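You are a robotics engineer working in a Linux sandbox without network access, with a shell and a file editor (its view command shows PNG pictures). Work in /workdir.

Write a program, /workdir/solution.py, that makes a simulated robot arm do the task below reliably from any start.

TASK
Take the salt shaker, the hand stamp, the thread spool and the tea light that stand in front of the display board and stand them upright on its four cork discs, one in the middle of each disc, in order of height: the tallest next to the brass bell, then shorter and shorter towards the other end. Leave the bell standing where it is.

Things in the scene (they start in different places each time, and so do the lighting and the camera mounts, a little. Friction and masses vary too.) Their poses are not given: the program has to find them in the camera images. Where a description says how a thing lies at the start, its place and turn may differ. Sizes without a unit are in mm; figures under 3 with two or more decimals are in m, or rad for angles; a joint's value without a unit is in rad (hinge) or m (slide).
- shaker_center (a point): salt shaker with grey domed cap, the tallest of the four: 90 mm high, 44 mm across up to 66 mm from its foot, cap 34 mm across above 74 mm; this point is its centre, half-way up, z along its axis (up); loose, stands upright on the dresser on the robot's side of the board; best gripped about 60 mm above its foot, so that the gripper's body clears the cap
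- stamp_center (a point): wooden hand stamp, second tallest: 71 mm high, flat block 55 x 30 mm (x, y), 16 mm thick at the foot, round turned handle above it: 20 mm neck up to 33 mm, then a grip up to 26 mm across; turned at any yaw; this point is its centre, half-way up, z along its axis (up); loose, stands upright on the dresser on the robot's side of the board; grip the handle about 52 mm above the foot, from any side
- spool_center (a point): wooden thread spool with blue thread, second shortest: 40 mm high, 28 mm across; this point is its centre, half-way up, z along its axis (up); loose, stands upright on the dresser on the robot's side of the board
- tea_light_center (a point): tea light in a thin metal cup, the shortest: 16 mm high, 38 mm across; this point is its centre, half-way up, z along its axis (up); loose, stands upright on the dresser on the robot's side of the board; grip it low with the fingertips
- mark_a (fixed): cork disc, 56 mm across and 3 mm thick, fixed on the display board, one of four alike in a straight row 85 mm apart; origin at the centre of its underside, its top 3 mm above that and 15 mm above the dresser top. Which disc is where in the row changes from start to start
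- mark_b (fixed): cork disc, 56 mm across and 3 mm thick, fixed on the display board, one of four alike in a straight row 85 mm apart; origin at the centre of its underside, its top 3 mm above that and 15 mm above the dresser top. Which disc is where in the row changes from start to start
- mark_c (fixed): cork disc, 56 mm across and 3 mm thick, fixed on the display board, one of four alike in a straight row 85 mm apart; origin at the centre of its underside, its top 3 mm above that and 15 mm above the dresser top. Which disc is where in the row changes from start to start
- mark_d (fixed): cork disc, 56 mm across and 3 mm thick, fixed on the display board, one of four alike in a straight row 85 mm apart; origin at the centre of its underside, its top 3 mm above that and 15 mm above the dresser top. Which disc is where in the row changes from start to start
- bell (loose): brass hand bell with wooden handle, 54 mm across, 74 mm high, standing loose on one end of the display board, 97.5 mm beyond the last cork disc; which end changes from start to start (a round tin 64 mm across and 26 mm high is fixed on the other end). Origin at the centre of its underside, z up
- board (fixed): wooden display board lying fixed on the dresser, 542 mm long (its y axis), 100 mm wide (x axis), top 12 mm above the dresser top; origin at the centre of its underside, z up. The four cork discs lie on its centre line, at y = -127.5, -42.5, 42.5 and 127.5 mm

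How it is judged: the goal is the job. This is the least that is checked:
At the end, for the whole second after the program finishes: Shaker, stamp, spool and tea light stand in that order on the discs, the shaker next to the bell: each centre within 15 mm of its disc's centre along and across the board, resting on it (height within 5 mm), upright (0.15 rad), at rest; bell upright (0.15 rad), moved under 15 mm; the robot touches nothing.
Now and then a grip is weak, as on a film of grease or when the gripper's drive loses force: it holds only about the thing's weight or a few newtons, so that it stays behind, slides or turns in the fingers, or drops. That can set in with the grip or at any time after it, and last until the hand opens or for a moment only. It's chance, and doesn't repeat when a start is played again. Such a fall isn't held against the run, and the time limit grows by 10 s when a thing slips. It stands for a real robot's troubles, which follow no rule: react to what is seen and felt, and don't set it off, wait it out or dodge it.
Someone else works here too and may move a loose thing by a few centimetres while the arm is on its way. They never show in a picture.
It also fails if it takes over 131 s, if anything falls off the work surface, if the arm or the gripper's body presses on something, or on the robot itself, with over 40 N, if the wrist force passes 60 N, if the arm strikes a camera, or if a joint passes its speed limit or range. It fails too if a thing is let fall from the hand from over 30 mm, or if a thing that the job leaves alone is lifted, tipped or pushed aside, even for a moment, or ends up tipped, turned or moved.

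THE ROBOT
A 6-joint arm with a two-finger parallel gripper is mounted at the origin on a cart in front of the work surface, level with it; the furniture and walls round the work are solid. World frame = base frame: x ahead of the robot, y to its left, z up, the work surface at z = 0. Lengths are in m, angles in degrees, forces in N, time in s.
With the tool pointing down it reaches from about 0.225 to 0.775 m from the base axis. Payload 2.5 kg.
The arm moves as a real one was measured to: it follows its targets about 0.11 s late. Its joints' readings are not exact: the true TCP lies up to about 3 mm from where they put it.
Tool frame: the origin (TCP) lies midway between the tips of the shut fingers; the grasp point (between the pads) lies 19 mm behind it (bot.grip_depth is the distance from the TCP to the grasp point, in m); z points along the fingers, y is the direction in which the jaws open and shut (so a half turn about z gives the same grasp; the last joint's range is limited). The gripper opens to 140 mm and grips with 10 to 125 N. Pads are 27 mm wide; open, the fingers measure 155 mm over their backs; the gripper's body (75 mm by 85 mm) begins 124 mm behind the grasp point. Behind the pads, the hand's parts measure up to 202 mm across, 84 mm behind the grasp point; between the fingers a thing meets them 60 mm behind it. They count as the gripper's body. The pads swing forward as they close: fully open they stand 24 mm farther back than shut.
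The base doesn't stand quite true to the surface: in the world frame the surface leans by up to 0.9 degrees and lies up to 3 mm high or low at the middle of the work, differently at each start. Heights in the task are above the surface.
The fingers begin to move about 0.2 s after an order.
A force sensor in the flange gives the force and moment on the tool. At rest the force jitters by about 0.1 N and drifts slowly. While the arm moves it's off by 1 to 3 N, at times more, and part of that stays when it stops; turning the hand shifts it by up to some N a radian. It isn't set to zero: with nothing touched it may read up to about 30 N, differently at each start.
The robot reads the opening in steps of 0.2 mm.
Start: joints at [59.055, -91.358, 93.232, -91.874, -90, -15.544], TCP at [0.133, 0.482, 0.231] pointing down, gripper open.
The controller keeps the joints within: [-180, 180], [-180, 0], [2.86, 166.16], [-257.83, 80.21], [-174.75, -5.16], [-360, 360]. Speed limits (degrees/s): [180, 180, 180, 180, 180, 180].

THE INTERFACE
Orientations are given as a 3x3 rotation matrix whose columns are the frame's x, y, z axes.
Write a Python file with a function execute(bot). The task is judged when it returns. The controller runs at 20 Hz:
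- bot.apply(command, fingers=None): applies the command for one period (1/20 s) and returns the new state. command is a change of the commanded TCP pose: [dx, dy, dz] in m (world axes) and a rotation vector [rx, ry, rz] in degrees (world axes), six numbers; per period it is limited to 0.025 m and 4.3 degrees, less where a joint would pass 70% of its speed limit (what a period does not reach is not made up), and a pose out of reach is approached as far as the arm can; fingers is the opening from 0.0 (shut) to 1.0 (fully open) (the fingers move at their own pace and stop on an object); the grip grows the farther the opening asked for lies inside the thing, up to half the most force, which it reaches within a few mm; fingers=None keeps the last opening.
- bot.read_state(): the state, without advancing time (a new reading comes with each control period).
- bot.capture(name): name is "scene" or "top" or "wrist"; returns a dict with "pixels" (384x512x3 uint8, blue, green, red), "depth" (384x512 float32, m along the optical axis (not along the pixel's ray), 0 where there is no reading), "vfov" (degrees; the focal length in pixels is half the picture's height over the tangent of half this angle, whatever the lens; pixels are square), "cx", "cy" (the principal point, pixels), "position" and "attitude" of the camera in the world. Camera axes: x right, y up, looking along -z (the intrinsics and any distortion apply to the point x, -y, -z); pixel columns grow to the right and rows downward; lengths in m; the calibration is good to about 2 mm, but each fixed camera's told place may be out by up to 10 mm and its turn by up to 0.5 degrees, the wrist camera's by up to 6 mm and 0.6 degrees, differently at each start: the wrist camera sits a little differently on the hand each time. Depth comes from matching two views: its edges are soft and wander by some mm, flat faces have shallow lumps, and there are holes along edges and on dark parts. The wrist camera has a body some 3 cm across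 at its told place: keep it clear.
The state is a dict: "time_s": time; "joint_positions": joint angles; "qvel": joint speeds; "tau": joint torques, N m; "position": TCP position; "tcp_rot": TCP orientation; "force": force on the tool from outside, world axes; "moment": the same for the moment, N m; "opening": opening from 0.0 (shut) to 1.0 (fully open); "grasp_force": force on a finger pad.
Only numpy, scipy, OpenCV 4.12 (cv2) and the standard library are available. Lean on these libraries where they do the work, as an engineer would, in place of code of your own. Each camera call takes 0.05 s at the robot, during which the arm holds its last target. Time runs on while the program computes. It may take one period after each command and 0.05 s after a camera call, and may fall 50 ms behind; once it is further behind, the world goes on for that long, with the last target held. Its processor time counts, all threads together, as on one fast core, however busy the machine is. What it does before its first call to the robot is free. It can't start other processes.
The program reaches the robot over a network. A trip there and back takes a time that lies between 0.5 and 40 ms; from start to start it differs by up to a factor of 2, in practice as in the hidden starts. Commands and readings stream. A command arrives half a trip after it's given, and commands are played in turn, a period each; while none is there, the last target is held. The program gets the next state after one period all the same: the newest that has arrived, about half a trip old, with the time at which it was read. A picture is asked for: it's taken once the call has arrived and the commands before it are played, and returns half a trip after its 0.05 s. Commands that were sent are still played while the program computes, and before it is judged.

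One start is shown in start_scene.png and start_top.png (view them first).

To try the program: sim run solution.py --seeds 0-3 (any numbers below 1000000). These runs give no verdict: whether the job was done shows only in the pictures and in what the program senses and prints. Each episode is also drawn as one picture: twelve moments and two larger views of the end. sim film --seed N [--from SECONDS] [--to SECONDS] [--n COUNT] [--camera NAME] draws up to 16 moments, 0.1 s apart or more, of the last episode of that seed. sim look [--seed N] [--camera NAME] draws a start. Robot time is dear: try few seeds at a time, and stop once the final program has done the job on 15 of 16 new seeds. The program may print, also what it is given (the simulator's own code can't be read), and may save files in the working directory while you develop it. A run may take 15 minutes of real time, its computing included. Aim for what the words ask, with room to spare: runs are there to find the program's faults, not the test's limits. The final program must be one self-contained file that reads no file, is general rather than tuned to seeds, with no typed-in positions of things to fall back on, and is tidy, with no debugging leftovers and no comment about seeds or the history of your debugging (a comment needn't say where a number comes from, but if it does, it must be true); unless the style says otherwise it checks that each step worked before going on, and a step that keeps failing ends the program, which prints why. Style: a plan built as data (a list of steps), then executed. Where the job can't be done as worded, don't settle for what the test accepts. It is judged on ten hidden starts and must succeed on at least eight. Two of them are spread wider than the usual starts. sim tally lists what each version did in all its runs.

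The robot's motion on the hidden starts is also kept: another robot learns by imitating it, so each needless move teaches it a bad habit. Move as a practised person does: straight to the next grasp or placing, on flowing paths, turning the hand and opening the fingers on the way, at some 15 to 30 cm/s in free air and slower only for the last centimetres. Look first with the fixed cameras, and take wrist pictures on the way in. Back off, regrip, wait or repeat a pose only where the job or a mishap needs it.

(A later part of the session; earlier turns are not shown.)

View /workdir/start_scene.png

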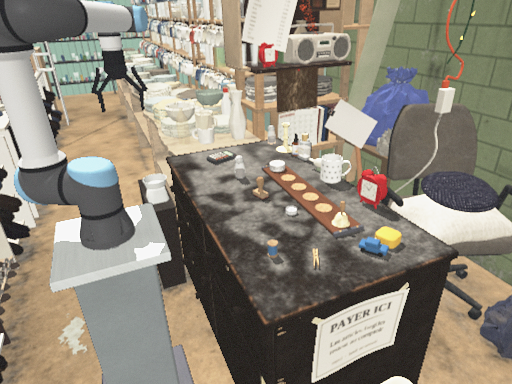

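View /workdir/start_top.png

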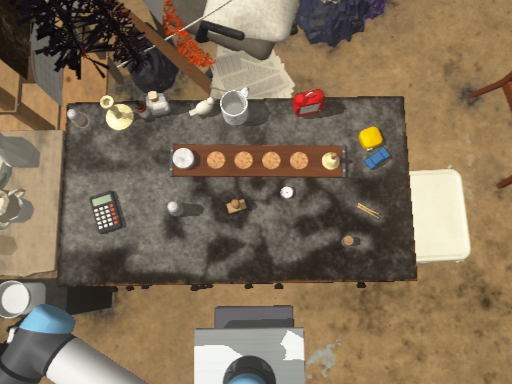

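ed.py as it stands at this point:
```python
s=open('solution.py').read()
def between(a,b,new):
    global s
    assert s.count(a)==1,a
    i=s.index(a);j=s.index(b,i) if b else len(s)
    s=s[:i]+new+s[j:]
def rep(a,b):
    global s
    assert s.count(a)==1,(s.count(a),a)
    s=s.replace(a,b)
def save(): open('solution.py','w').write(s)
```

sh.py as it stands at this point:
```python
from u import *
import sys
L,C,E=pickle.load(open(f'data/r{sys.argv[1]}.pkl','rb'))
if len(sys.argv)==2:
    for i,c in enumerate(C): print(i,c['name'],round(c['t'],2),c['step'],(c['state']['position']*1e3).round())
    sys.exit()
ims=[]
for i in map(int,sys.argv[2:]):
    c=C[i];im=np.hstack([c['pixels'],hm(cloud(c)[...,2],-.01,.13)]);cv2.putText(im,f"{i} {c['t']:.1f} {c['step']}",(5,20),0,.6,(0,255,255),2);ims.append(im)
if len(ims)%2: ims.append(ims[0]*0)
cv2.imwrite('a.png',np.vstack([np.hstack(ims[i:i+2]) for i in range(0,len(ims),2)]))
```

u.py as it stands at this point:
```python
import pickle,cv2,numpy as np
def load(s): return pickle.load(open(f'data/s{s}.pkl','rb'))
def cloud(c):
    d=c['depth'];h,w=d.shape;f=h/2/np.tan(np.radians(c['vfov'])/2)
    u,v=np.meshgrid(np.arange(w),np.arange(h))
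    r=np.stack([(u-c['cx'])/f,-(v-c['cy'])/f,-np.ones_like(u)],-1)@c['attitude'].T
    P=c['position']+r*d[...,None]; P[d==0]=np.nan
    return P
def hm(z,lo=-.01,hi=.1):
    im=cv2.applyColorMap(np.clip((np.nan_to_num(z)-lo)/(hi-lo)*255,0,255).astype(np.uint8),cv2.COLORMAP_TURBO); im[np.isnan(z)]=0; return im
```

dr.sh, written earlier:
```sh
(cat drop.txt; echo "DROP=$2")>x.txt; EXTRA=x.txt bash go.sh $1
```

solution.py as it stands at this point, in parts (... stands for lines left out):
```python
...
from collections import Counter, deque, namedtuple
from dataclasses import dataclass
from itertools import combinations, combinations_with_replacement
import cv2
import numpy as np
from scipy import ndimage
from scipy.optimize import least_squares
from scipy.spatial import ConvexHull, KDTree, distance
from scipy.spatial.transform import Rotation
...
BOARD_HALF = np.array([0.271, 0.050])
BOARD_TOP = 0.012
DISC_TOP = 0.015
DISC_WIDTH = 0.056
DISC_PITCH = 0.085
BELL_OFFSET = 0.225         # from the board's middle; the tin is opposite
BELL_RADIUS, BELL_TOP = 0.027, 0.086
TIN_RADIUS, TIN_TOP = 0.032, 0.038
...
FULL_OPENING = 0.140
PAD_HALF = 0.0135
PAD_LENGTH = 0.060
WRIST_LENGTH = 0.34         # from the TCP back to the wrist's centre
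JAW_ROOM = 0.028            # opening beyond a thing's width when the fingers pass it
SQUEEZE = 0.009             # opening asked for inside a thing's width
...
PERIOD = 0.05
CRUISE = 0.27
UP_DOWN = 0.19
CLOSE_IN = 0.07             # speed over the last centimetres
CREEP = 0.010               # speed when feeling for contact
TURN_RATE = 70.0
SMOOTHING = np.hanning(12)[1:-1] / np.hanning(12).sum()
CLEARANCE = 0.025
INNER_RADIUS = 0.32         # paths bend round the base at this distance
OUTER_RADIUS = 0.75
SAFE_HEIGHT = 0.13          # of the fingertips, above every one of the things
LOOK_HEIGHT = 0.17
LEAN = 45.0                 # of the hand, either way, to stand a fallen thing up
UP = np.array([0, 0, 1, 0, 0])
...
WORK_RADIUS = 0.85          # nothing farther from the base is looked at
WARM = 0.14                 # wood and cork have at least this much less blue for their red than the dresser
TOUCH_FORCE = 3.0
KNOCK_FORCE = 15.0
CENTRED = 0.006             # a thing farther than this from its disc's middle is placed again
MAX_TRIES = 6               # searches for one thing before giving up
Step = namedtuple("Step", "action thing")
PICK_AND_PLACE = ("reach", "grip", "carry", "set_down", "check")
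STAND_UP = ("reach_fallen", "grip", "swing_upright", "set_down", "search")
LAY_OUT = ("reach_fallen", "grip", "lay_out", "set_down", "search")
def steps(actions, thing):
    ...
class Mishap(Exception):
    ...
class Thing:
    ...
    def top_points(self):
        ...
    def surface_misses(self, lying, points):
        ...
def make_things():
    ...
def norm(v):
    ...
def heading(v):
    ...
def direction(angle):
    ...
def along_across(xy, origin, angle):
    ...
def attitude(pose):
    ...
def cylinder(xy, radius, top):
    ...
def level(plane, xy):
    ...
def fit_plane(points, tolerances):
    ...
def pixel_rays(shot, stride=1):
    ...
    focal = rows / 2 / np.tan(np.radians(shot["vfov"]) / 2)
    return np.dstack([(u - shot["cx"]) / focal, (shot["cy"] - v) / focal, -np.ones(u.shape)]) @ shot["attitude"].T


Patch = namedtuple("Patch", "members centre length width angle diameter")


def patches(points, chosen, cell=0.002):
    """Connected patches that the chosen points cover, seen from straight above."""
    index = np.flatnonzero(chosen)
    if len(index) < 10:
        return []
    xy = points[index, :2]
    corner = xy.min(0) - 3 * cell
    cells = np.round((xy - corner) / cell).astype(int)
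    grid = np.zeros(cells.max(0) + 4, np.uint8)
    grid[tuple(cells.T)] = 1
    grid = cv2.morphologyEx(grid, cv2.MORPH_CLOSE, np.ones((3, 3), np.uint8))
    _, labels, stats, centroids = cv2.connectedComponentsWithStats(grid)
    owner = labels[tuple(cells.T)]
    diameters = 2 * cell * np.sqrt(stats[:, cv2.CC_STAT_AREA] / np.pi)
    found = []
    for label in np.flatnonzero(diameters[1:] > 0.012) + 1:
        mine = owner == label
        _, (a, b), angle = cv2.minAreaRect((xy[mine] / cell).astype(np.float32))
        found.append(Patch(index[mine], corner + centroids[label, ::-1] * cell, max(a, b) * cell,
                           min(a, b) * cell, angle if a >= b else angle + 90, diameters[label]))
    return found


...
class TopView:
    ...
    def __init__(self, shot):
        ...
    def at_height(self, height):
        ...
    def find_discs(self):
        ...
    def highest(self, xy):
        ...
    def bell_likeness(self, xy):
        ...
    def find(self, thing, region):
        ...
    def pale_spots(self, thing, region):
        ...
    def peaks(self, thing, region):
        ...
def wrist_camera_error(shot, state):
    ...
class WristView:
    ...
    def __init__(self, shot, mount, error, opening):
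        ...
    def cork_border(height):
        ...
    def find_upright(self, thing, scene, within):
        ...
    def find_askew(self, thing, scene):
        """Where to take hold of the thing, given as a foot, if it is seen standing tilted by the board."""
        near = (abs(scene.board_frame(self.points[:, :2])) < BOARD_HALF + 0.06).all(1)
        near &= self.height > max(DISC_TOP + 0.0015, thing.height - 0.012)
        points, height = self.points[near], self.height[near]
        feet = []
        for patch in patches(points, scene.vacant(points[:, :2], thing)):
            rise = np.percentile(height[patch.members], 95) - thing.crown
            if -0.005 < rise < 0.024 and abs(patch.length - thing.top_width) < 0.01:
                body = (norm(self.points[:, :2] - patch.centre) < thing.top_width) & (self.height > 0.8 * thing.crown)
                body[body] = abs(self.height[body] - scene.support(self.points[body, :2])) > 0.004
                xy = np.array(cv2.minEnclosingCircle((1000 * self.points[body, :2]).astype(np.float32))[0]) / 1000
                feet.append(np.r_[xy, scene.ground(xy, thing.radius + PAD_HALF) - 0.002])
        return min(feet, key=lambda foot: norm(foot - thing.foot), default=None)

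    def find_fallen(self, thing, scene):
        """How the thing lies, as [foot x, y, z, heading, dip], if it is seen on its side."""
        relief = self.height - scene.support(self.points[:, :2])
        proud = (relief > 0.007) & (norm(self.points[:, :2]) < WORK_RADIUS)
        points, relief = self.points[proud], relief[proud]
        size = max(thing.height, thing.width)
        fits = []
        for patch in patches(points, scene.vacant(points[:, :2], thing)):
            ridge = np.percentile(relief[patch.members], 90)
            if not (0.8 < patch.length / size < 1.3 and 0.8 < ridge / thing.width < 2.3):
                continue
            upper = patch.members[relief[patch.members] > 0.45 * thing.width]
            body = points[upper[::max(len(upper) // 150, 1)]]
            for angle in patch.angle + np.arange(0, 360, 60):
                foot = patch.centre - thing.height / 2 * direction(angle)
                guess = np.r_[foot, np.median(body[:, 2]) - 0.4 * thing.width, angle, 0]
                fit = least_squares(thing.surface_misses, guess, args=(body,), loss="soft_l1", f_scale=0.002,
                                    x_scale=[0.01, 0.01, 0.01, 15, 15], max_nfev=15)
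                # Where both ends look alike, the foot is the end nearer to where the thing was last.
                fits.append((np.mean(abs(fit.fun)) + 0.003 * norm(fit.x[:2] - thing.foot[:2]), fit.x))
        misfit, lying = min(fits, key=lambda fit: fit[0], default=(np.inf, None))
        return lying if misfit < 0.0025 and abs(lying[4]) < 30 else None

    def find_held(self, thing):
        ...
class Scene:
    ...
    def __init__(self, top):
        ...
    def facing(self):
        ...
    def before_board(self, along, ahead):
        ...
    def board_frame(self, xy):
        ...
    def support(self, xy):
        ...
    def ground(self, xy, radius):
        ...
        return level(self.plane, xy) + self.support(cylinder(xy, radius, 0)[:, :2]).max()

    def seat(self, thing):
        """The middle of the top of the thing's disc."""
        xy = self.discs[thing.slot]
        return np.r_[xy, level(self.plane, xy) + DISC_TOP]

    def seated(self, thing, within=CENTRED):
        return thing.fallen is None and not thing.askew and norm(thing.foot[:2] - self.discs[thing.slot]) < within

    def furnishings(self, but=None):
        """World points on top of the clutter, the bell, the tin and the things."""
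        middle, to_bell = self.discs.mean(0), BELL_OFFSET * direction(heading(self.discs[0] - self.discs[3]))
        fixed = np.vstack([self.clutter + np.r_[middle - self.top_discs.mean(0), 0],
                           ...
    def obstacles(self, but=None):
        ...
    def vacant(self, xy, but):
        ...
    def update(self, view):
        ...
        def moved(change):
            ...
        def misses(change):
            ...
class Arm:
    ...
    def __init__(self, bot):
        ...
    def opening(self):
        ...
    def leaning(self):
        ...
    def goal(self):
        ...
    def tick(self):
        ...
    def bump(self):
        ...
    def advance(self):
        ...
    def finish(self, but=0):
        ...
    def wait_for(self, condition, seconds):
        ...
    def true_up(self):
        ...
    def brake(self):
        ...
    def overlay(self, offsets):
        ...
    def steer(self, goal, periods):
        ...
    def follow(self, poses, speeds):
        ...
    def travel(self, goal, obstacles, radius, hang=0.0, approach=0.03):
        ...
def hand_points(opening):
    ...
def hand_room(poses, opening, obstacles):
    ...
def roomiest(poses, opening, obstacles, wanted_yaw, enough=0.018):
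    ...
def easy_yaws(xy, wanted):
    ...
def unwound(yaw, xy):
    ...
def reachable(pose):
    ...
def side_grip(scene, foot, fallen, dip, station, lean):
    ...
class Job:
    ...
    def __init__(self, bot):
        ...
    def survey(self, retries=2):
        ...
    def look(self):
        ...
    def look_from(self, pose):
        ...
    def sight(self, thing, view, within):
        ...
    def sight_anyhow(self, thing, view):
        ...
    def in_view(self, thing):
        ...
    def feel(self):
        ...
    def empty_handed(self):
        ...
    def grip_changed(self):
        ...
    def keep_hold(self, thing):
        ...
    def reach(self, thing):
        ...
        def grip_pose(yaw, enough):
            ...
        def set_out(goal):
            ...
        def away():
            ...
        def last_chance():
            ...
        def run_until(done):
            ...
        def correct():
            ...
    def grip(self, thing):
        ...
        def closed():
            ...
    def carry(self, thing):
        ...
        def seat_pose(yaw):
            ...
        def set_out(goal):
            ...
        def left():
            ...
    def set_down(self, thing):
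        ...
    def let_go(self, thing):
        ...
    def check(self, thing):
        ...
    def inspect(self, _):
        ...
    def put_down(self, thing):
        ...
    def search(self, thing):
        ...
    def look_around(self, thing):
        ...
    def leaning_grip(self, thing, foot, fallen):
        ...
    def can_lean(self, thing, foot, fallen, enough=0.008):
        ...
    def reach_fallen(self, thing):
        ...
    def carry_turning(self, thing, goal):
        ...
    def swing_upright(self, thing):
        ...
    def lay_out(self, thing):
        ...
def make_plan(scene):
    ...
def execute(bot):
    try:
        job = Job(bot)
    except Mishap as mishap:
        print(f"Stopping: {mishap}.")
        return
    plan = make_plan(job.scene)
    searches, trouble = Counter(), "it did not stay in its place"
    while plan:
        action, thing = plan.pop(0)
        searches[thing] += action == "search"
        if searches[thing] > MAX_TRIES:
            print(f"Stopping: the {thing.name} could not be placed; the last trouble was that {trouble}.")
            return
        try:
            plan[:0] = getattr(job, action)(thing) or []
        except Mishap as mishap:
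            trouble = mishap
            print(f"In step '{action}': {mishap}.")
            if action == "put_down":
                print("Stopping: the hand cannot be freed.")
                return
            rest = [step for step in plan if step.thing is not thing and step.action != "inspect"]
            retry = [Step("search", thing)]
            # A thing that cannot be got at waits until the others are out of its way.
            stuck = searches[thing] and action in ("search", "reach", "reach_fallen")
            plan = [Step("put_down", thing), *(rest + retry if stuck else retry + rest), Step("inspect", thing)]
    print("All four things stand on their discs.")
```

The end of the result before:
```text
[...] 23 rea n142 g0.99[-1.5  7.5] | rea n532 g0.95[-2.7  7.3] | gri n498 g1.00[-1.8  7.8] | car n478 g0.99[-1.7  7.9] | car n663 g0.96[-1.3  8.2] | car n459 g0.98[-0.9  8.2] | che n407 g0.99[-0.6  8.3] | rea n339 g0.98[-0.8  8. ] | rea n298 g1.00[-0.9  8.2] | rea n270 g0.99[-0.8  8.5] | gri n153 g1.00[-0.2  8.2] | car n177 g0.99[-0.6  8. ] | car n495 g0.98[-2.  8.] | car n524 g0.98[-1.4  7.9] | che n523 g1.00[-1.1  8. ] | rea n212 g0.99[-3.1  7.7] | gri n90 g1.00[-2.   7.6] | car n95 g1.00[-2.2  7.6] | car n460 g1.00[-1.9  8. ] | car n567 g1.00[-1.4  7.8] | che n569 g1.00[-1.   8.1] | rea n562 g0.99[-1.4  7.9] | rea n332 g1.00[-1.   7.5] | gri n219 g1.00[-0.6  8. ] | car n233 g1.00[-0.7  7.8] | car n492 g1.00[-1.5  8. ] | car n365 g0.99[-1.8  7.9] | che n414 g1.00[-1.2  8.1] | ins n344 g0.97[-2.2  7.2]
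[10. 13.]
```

```bash
cd /workdir; python3 - <<'E'
from ed import *
rep('''    print("All four things stand on their discs.")''','''    worst = max(job.scene.off_centre(thing) for thing in job.scene.things)
    print(f"All four things stand on their discs, at most {1000 * worst:.0f} mm from the middle.")''')
rep('''    def seated(self, thing, within=CENTRED):
        return thing.fallen is None and not thing.askew and norm(thing.foot[:2] - self.discs[thing.slot]) < within''','''    def off_centre(self, thing):
        return norm(thing.foot[:2] - self.discs[thing.slot])

    def seated(self, thing, within=CENTRED):
        return thing.fallen is None and not thing.askew and self.off_centre(thing) < within''')
save()
E
rm -f data/r*.pkl; bash dr.sh 20 "{'hand stamp':.43,'tea light':.49}"; md5sum solution.py; sim run solution.py --seeds 100-103
```

```text
seed 20: ran (75.22 s, 0.18 s of it while the program computed)
  peaks (forces smoothed over 0.04 s; joint_speed as a share of its limit): {'wrist_N': 10.93, 'joint_speed': 0.28}; upsets: ['shaker was moved 26 mm at 1.5 s']
  printed:
    salt shaker @3.2 [428. 153.  -1.] load [ 1.6 -0.  41. ] 33.7mm 61N gap 1.5 60N crept 1.5 off [ 0.6 -0.9  0. ]
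    In step 'carry': the hand stamp is no longer between the fingers.
    hand stamp @9.3 [ 353. -387.    4.] load [ 1.6  0.  33. ] 22.2mm 61N gap 1.3 0N search @18.9 [ 475. -136.    4.] None  [ -94.2 -188.3  -11.4]
    In step 'search': the hand stamp cannot be found.
    thread spool @21.2 [428.  16.   0.] load [0.6 0.  8. ] 25.1mm 61N gap 1.5 61N crept 1.7 off [ 0.3  0.8 -0. ]
    In step 'carry': the tea light is no longer between the fingers.
    tea light @25.8 [439. 216.  -1.] load [ 1.2 -0.   4.6] 33.2mm 61N gap 1.5 0N search @27.8 [554. 222.  15.] None  [-13.1   0.9  -0.1]
    tea light @28.8 [553. 221.  15.] load [0.7 0.  4.4] 33.2mm 62N gap 1.3 61N crept 1.4 off [-0.8 -0.1 -0. ]
     search @39.2 [ 475. -136.    4.] None  [ -94.6 -188.3  -11.4]
    In step 'search': the hand stamp cannot be found.
     search @47.9 [ 475. -136.    4.] None  [ -94.4 -188.2  -11.4]
    In step 'search': the hand stamp cannot be found.
     search @56.5 [ 475. -136.    4.] None  [ -94.7 -187.8  -11.4]
    In step 'search': the hand stamp cannot be found.
     search @65.0 [ 475. -136.    4.] None  [ -94.8 -187.7  -11.4]
    In step 'search': the hand stamp cannot be found.
     search @73.6 [ 475. -136.    4.] None  [ -94.8 -187.9  -11.4]
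    In step 'search': the hand stamp cannot be found.
    Stopping: the hand stamp could not be placed; the last trouble was that the hand stamp cannot be found.
seed 20 drawn, picture: /workdir/pics/film_36_20.png
d82e60478c10b81e0e954f1c8d890d2d  solution.py
seed 100: ran (30.56 s, 0.1 s of it while the program computed)
  peaks (forces smoothed over 0.04 s; joint_speed as a share of its limit): {'wrist_N': 12.71, 'joint_speed': 0.39}
  printed:
    In step 'check': the hand stamp does not stand in the middle of its disc.
    In step 'carry': the tea light did not come up with the fingers.
    All four things stand on their discs, at most 4 mm from the middle.
seed 101: ran (28.13 s, 0.09 s of it while the program computed)
  peaks (forces smoothed over 0.04 s; joint_speed as a share of its limit): {'wrist_N': 11.87, 'joint_speed': 0.25}
  printed:
    In step 'carry': the salt shaker did not come up with the fingers.
    All four things stand on their discs, at most 2 mm from the middle.
seed 102: ran (27.07 s, 0.09 s of it while the program computed)
  peaks (forces smoothed over 0.04 s; joint_speed as a share of its limit): {'wrist_N': 9.96, 'joint_speed': 0.26}; upsets: ['stamp was moved 26 mm at 4.4 s']
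  printed:
    In step 'carry': the hand stamp did not come up with the fingers.
    All four things stand on their discs, at most 3 mm from the middle.
seed 103: ran (26.47 s, 0.07 s of it while the program computed)
  peaks (forces smoothed over 0.04 s; joint_speed as a share of its limit): {'wrist_N': 8.33, 'joint_speed': 0.26}; upsets: ['stamp was moved 18 mm at 1.9 s']
  printed:
    All four things stand on their discs, at most 2 mm from the middle.
seed 100 drawn, picture: /workdir/pics/film_40_100.png
seed 101 drawn, picture: /workdir/pics/film_40_101.png
seed 102 drawn, picture: /workdir/pics/film_40_102.png
seed 103 drawn, picture: /workdir/pics/film_40_103.png
4 run
```

View /workdir/pics/film_36_20.png

```bash
cd /workdir; python3 sh.py 20 | head -12; python3 sh.py 20 3 4 5 8
```

View /workdir/a.png

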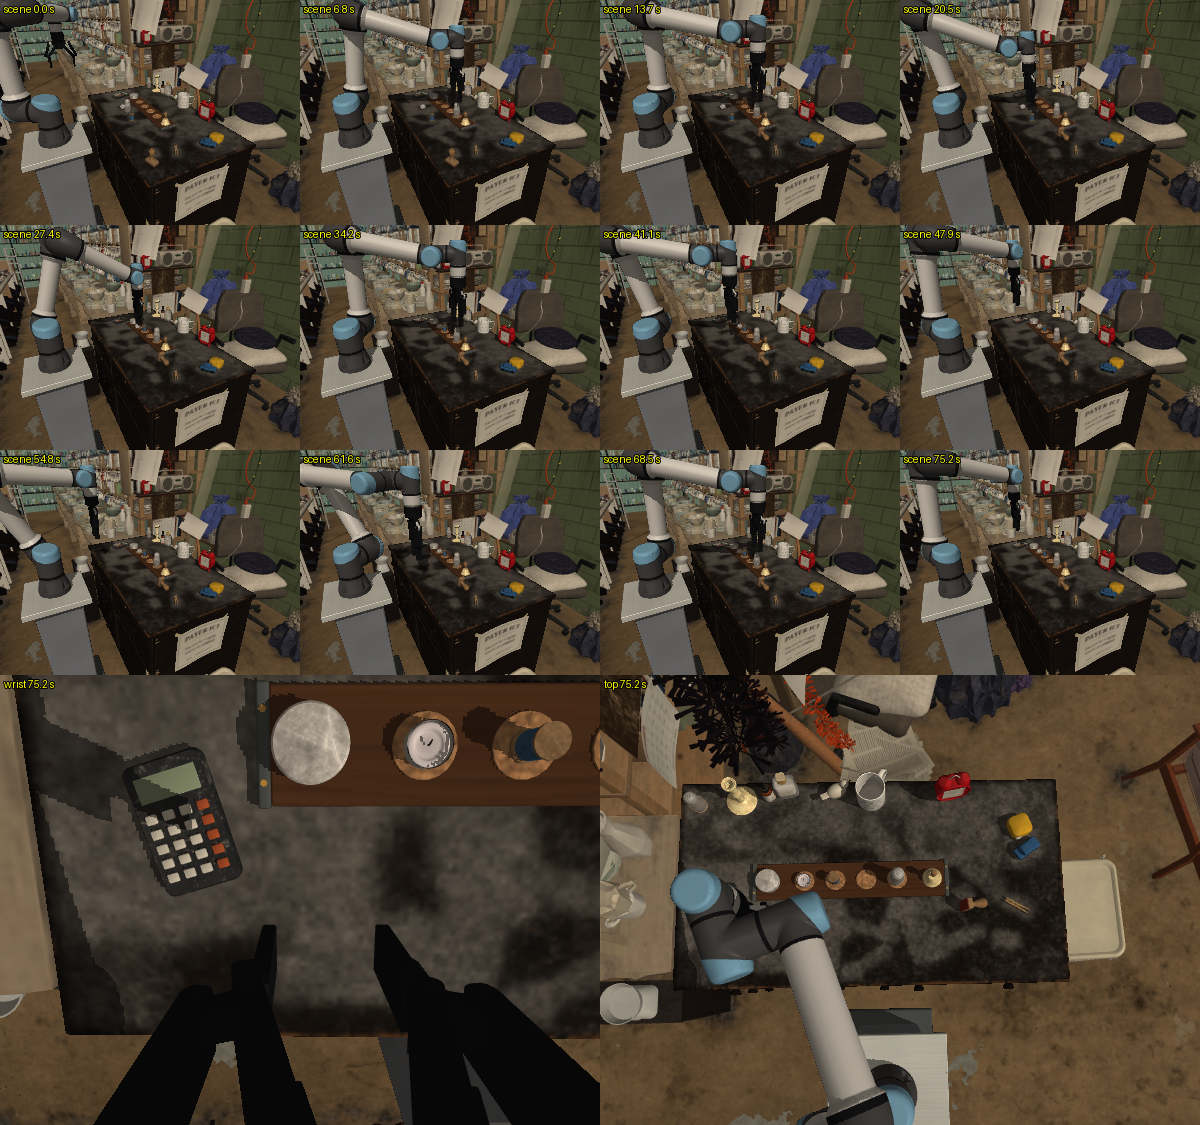

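```text
0 top 0  [133. 482. 231.]
1 wrist 0  [133. 482. 231.]
2 wrist 11.82 search:hand stamp [493. -99. 155.]
3 wrist 12.72 search:hand stamp [ 406. -137.  170.]
4 wrist 13.67 search:hand stamp [ 515. -136.  170.]
5 wrist 14.42 search:hand stamp [ 450. -129.  170.]
6 wrist 15.53 search:hand stamp [ 291. -136.  170.]
7 wrist 17.73 search:hand stamp [273. 308. 170.]
8 wrist 18.88 search:hand stamp [442. 312. 170.]
9 wrist 27.79 search:tea light [568. 221.  31.]
10 wrist 30.79 search:hand stamp [566. 221.  20.]
11 wrist 33.1 search:hand stamp [ 406. -137.  170.]
```

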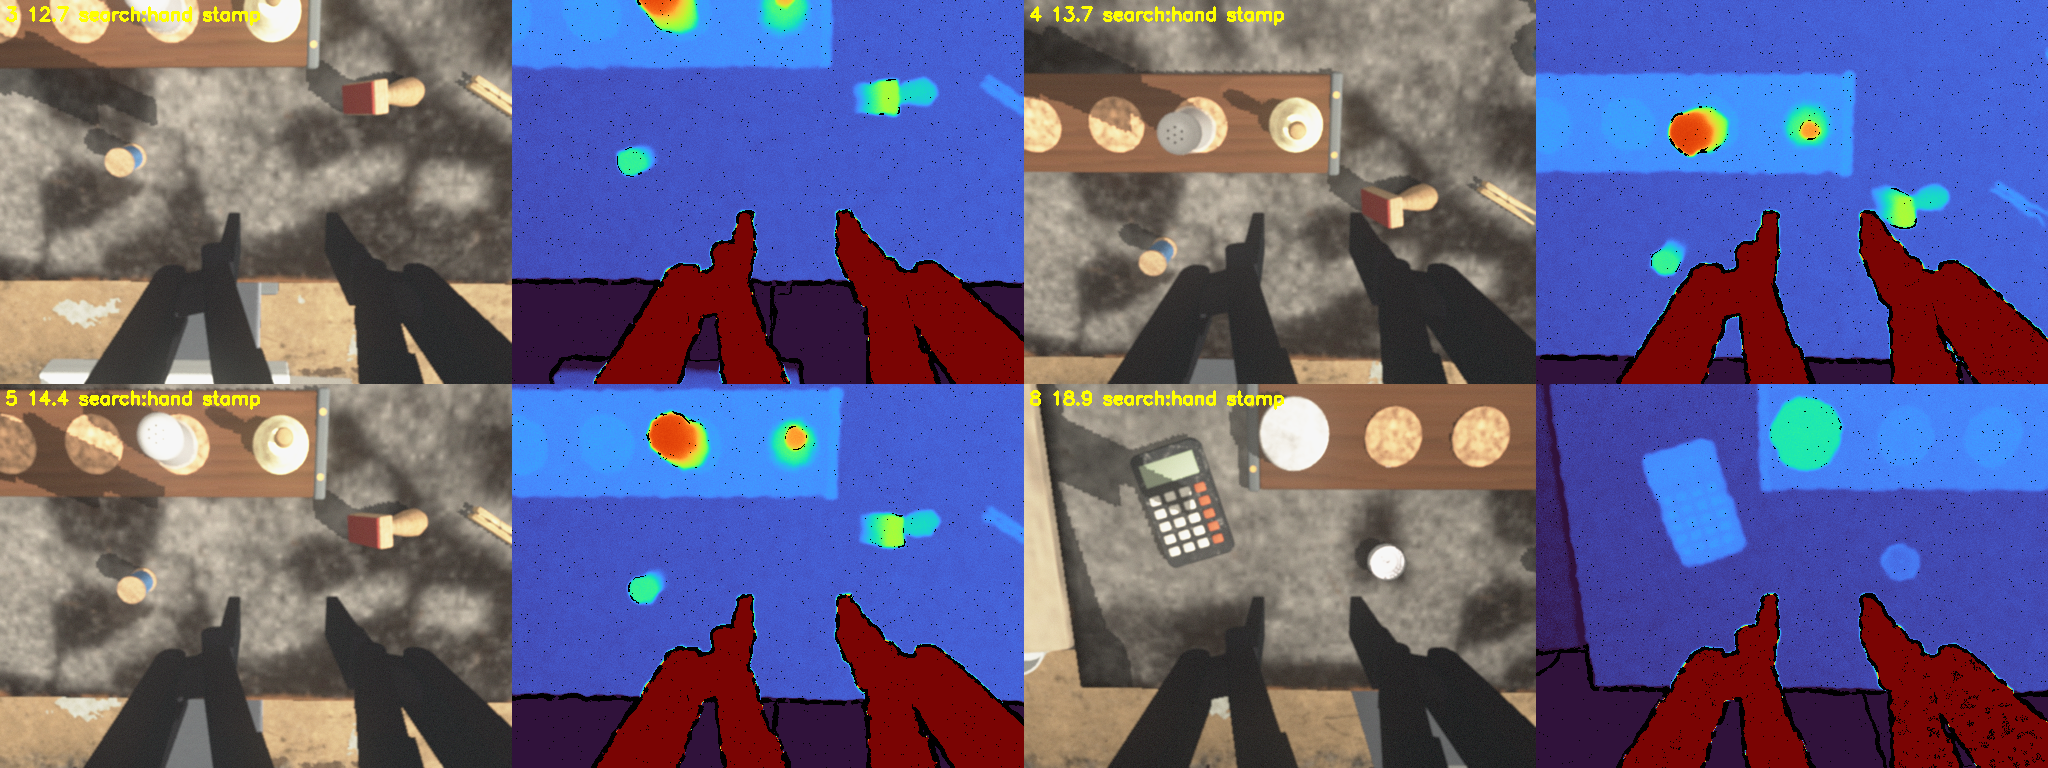

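```bash
cd /workdir; python3 - <<'E'
from ed import *
rep('''def patches(points, chosen, cell=0.002):
    """Connected patches that the chosen points cover, seen from straight above."""''','''def patches(points, chosen, cell=0.002, bridge=3):
    """Connected patches that the chosen points cover, seen from above; gaps under bridge cells are closed."""''')
rep("xy.min(0) - 3 * cell","xy.min(0) - bridge * cell");rep("cells.max(0) + 4","cells.max(0) + bridge + 1")
rep("cv2.MORPH_CLOSE, np.ones((3, 3), np.uint8)","cv2.MORPH_CLOSE, np.ones((bridge, bridge), np.uint8)")
rep('''        fits = []
        for patch in patches(points, scene.vacant(points[:, :2], thing)):
            ridge''','''        unknown = scene.vacant(points[:, :2], thing)
        fits = []
        # A wide foot can hide the neck behind it, so pieces a little apart are also tried together.
        for patch in patches(points, unknown) + patches(points, unknown, bridge=17):
            ridge''')
rep("0.8 < patch.length / size < 1.3","0.75 < patch.length / size < 1.3")
save()
E
cat > rp7.py <<'E'
from u import *
import solution as S,sys,time
np.set_printoptions(precision=3,suppress=True,linewidth=250)
L,C,E=pickle.load(open(f'data/r20.pkl','rb'))
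sc=S.Scene(S.TopView(C[0]));c=C[1];st=c['state'];err=S.wrist_camera_error(c,st)
mount=((c["position"]-st["position"])@st["tcp_rot"],st["tcp_rot"].T@c["attitude"])
for i,c in enumerate(C[2:17],2):
    v=S.WristView(c,mount,err,c['state']['opening']*.14);sc.update(v);sc.things[0].foot=sc.seat(sc.things[0])
    if i>9:
        for t in sc.things[2:]: t.foot=sc.seat(t)
    t=time.process_time();print(i,v.find_fallen(sc.things[1],sc),round(time.process_time()-t,2),[v.find_fallen(sc.things[k],sc) for k in (0,2,3)])
E
OPENBLAS_NUM_THREADS=1 python3 rp7.py
```

```text
2 [  0.487  -0.213   0.033 280.535  14.942] 0.04 [None, None, array([  0.492,  -0.216,   0.043, 273.527,  18.086])]
3 [  0.49   -0.212   0.032 276.41   15.079] 0.04 [None, array([  0.491,  -0.236,   0.018, 280.426,   3.311]), None]
4 [  0.48   -0.215   0.036 288.525  18.32 ] 0.04 [None, array([  0.489,  -0.237,   0.02 , 284.852,   5.252]), array([  0.49 ,  -0.216,   0.042, 271.263,  12.825])]
5 [  0.486  -0.213   0.034 280.783  16.402] 0.04 [None, array([  0.491,  -0.236,   0.019, 279.688,   3.953]), array([  0.49 ,  -0.215,   0.042, 276.574,  16.794])]
6 None 0.0 [None, None, None]
7 None 0.0 [None, None, None]
8 None 0.03 [None, None, None]
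9 None 0.04 [None, None, None]
10 None 0.03 [None, None, None]
11 [  0.49   -0.212   0.033 276.609  15.965] 0.04 [None, array([  0.492,  -0.235,   0.019, 278.267,   4.577]), array([  0.49 ,  -0.215,   0.042, 277.705,  15.842])]
12 [  0.487  -0.213   0.033 280.646  14.618] 0.04 [None, array([  0.488,  -0.237,   0.02 , 286.042,   4.427]), array([  0.49 ,  -0.216,   0.043, 269.912,  15.183])]
13 [  0.486  -0.212   0.034 280.886  16.065] 0.04 [None, array([  0.492,  -0.237,   0.019, 276.679,   3.571]), array([  0.49 ,  -0.215,   0.042, 280.041,  17.031])]
14 None 0.0 [None, None, None]
15 None 0.0 [None, None, None]
16 None 0.04 [None, None, None]
```

```bash
cd /workdir; bash dr.sh 20 "{'hand stamp':.43}" | grep -v drawn; md5sum solution.py; sim run solution.py --seeds 200-207 | tee v1.txt
```

```text
seed 20: ran (37.05 s, 0.32 s of it while the program computed)
  peaks (forces smoothed over 0.04 s; joint_speed as a share of its limit): {'wrist_N': 10.48, 'joint_speed': 0.38}; upsets: ['shaker was moved 26 mm at 1.5 s']
  printed:
    salt shaker @3.2 [428. 153.  -1.] load [ 1.8 -0.  41. ] 33.7mm 61N gap 1.4 60N crept 1.5 off [-0.6 -0.7  0. ]
    In step 'carry': the hand stamp is no longer between the fingers.
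    hand stamp @9.3 [ 354. -387.    4.] load [ 1.  0. 33.] 22.2mm 61N gap 1.3 0N search @13.1 [ 490. -212.   33.] (279, 15)  [ -76.5 -263.8   16.6]
    load [38.6  0.  18.5] 20.1mm 59N gap 10.0 60N crept 8.7 search @25.7 [564.  54.  16.] None  [-3.5  2.2 -0. ]
    thread spool @27.2 [428.  15.   1.] load [0.7 0.  8.2] 25.1mm 61N gap 1.3 61N crept 1.3 off [ 0.3  0.4 -0. ]
    tea light @31.8 [440. 216.  -1.] load [0.6 0.  4.6] 33.2mm 61N gap 1.4 61N crept 1.5 off [-0.2  0.1 -0. ]
    final [-0.9  0.2] [-2.8  1.8] [ 0.6 -0.1] [0. 1.]
    All four things stand on their discs, at most 3 mm from the middle.
7944b190f9bed6771b8c2dc301c701f9  solution.py
seed 200: ran (26.54 s, 0.09 s of it while the program computed)
  peaks (forces smoothed over 0.04 s; joint_speed as a share of its limit): {'wrist_N': 12.07, 'joint_speed': 0.23}
  printed:
    All four things stand on their discs, at most 3 mm from the middle.
seed 201: ran (27.57 s, 0.08 s of it while the program computed)
  peaks (forces smoothed over 0.04 s; joint_speed as a share of its limit): {'wrist_N': 10.14, 'joint_speed': 0.22}
  printed:
    All four things stand on their discs, at most 2 mm from the middle.
seed 202: ran (26.91 s, 0.08 s of it while the program computed)
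  peaks (forces smoothed over 0.04 s; joint_speed as a share of its limit): {'wrist_N': 11.43, 'joint_speed': 0.24}
  printed:
    All four things stand on their discs, at most 2 mm from the middle.
seed 203: ran (32.29 s, 0.09 s of it while the program computed)
  peaks (forces smoothed over 0.04 s; joint_speed as a share of its limit): {'wrist_N': 11.97, 'joint_speed': 0.25}; upsets: ['shaker was moved 23 mm at 2.5 s']
  printed:
    In step 'carry': the salt shaker did not come up with the fingers.
    In step 'carry': the tea light slipped from the fingers.
    All four things stand on their discs, at most 2 mm from the middle.
seed 204: ran (29.82 s, 0.07 s of it while the program computed)
  peaks (forces smoothed over 0.04 s; joint_speed as a share of its limit): {'wrist_N': 10.57, 'joint_speed': 0.28}
  printed:
    In step 'carry': the tea light did not come up with the fingers.
    In step 'carry': the tea light did not come up with the fingers.
    All four things stand on their discs, at most 3 mm from the middle.
seed 205: ran (27.63 s, 0.09 s of it while the program computed)
  peaks (forces smoothed over 0.04 s; joint_speed as a share of its limit): {'wrist_N': 9.93, 'joint_speed': 0.25}; upsets: ['stamp was moved 21 mm at 7.2 s']
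  printed:
    All four things stand on their discs, at most 2 mm from the middle.
seed 206: ran (27.13 s, 0.09 s of it while the program computed)
  peaks (forces smoothed over 0.04 s; joint_speed as a share of its limit): {'wrist_N': 15.45, 'joint_speed': 0.28}; upsets: ['shaker was moved 22 mm at 3.1 s']
  printed:
    All four things stand on their discs, at most 3 mm from the middle.
seed 207: ran (26.97 s, 0.08 s of it while the program computed)
  peaks (forces smoothed over 0.04 s; joint_speed as a share of its limit): {'wrist_N': 10.62, 'joint_speed': 0.26}; upsets: ['shaker was moved 16 mm at 2.0 s']
  printed:
    All four things stand on their discs, at most 2 mm from the middle.
seed 200 drawn, picture: /workdir/pics/film_49_200.png
seed 201 drawn, picture: /workdir/pics/film_49_201.png
seed 202 drawn, picture: /workdir/pics/film_49_202.png
seed 203 drawn, picture: /workdir/pics/film_49_203.png
seed 204 drawn, picture: /workdir/pics/film_49_204.png
seed 205 drawn, picture: /workdir/pics/film_49_205.png
seed 206 drawn, picture: /workdir/pics/film_49_206.png
seed 207 drawn, picture: /workdir/pics/film_49_207.png
8 run
```

```bash
cd /workdir; sim run solution.py --seeds 208-215 | tee v2.txt | grep -v drawn; python3 - <<'E'
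import re,cv2,numpy as np
fs=re.findall(r'/workdir\S+png',open('v1.txt').read()+open('v2.txt').read());ims=[]
for f in fs:
    im=cv2.imread(f)[735:925,:600];im=(255*(im/255)**.7).astype(np.uint8);cv2.putText(im,f[-7:-4],(5,20),0,.7,(0,255,255),2);ims.append(im)
cv2.imwrite('a.png',np.vstack([np.hstack(ims[i:i+2]) for i in range(0,16,2)]))
E
```

View /workdir/a.png

```text
seed 208: ran (25.92 s, 0.08 s of it while the program computed)
  peaks (forces smoothed over 0.04 s; joint_speed as a share of its limit): {'wrist_N': 16.41, 'joint_speed': 0.24}
  printed:
    All four things stand on their discs, at most 2 mm from the middle.
seed 209: ran (28.67 s, 0.09 s of it while the program computed)
  peaks (forces smoothed over 0.04 s; joint_speed as a share of its limit): {'wrist_N': 12.3, 'joint_speed': 0.28}
  printed:
    In step 'carry': the salt shaker did not come up with the fingers.
    All four things stand on their discs, at most 2 mm from the middle.
seed 210: ran (24.62 s, 0.09 s of it while the program computed)
  peaks (forces smoothed over 0.04 s; joint_speed as a share of its limit): {'wrist_N': 11.27, 'joint_speed': 0.26}; upsets: ['stamp was moved 23 mm at 2.9 s']
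  printed:
    All four things stand on their discs, at most 2 mm from the middle.
seed 211: ran (26.35 s, 0.1 s of it while the program computed)
  peaks (forces smoothed over 0.04 s; joint_speed as a share of its limit): {'wrist_N': 9.45, 'joint_speed': 0.24}; upsets: ['stamp was moved 22 mm at 5.0 s']
  printed:
    All four things stand on their discs, at most 2 mm from the middle.
seed 212: ran (25.31 s, 0.07 s of it while the program computed)
  peaks (forces smoothed over 0.04 s; joint_speed as a share of its limit): {'wrist_N': 11.4, 'joint_speed': 0.35}
  printed:
    All four things stand on their discs, at most 1 mm from the middle.
seed 213: ran (31.53 s, 0.09 s of it while the program computed)
  peaks (forces smoothed over 0.04 s; joint_speed as a share of its limit): {'wrist_N': 9.68, 'joint_speed': 0.23}
  printed:
    In step 'carry': the tea light slipped from the fingers.
    In step 'carry': the tea light did not come up with the fingers.
    All four things stand on their discs, at most 1 mm from the middle.
seed 214: ran (25.33 s, 0.09 s of it while the program computed)
  peaks (forces smoothed over 0.04 s; joint_speed as a share of its limit): {'wrist_N': 10.0, 'joint_speed': 0.24}; upsets: ['shaker was moved 24 mm at 1.2 s']
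  printed:
    All four things stand on their discs, at most 2 mm from the middle.
seed 215: ran (27.35 s, 0.1 s of it while the program computed)
  peaks (forces smoothed over 0.04 s; joint_speed as a share of its limit): {'wrist_N': 10.16, 'joint_speed': 0.25}; upsets: ['stamp was moved 25 mm at 1.6 s']
  printed:
    All four things stand on their discs, at most 3 mm from the middle.
8 run
```

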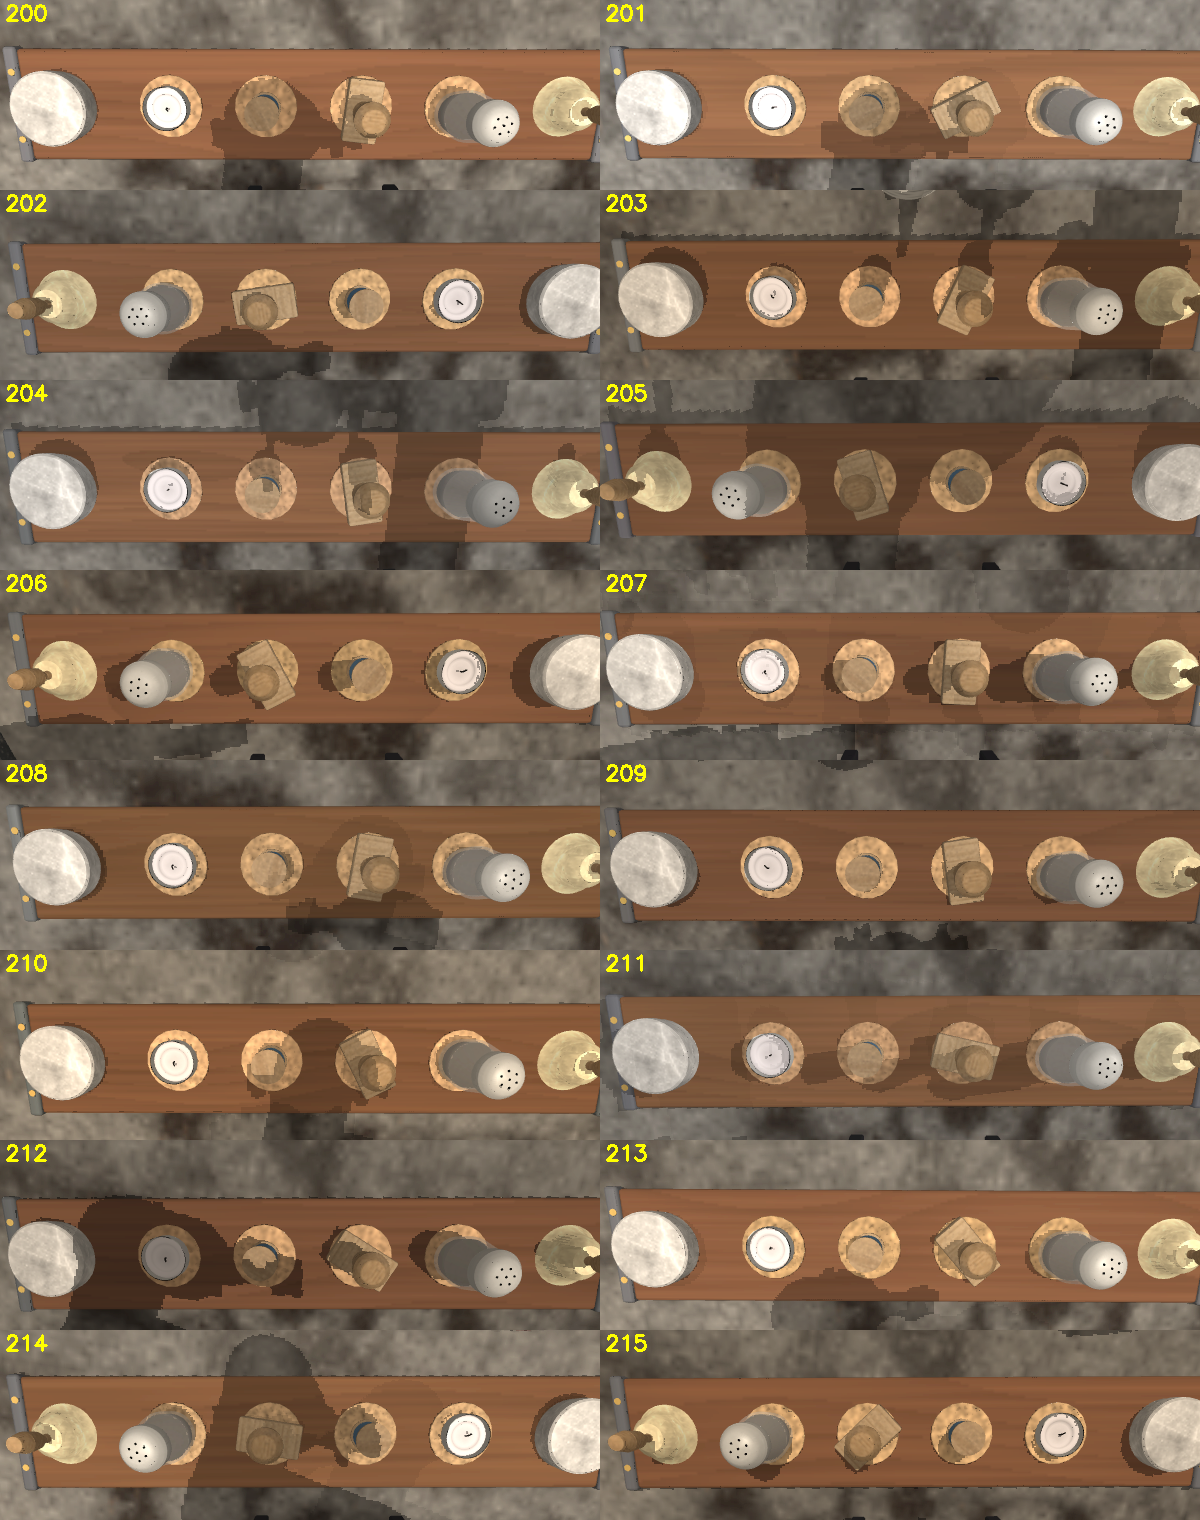

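```bash
cd /workdir; sim tally | tail -25; sim film --seed 213 --from 20.5 --to 28 --n 16 --camera wrist | tee o.txt; cp $(grep -o '/workdir.*png' o.txt) b.png; md5sum solution.py; grep -niE "seed|pickle|open\(|debug" solution.py; wc -l solution.py; mkdir -p dev; mv cap.py ex1.py v.py v2.py u.py t?.py rp*.py lg.py sh.py ed.py dev.py *.sh *.txt dev/; rm -rf data __pycache__
```

View /workdir/b.png

```text
versions 1-6: 24 runs
version 7, dev.py: 1 runs, on seeds 8; peak wrist force 12 N, highest fall 3 mm, largest shift of a thing to be left alone 0 mm
version 8, dev.py: 1 runs, on seeds 5; peak wrist force 37 N, highest fall 5 mm, largest shift of a thing to be left alone 0 mm
version 9, dev.py: 1 runs, on seeds 1; peak wrist force 9 N, highest fall 1 mm, largest shift of a thing to be left alone 0 mm
version 10, dev.py: 1 runs, on seeds 5; peak wrist force 8 N, highest fall 5 mm, largest shift of a thing to be left alone 0 mm
version 11, dev.py: 1 runs, on seeds 1; peak wrist force 32 N, highest fall 2 mm, largest shift of a thing to be left alone 0 mm
version 12, dev.py: 1 runs, on seeds 1; peak wrist force 14 N, highest fall 1 mm, largest shift of a thing to be left alone 0 mm
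version 13, dev.py: 1 runs, on seeds 3; peak wrist force 13 N, highest fall 63 mm, largest shift of a thing to be left alone 0 mm
version 14, dev.py: 4 runs, on seeds 20-23; peak wrist force 14 N, highest fall 0 mm, largest shift of a thing to be left alone 0 mm
version 15, dev.py: 1 runs, on seeds 20; peak wrist force 11 N, highest fall 73 mm, largest shift of a thing to be left alone 0 mm
version 16, solution.py: 4 runs, on seeds 100-103; peak wrist force 13 N, highest fall 0 mm, largest shift of a thing to be left alone 0 mm
version 17, dev.py: 1 runs, on seeds 20; peak wrist force 10 N, highest fall 63 mm, largest shift of a thing to be left alone 0 mm
version 18, solution.py as it stands: 16 runs, on seeds 200-215; peak wrist force 16 N, highest fall 11 mm, largest shift of a thing to be left alone 0 mm
picture: /workdir/pics/part_3_213.png
7944b190f9bed6771b8c2dc301c701f9  solution.py
1106 solution.py
```

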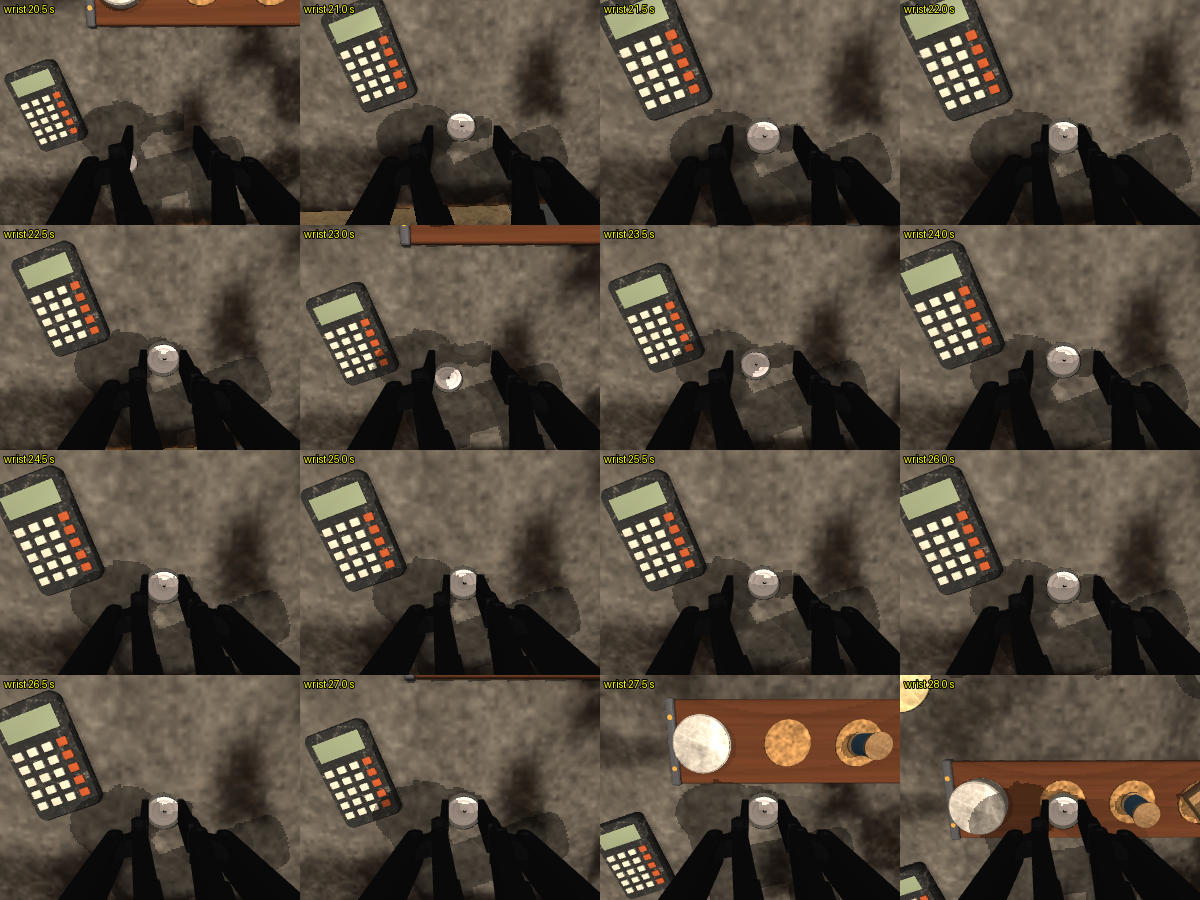

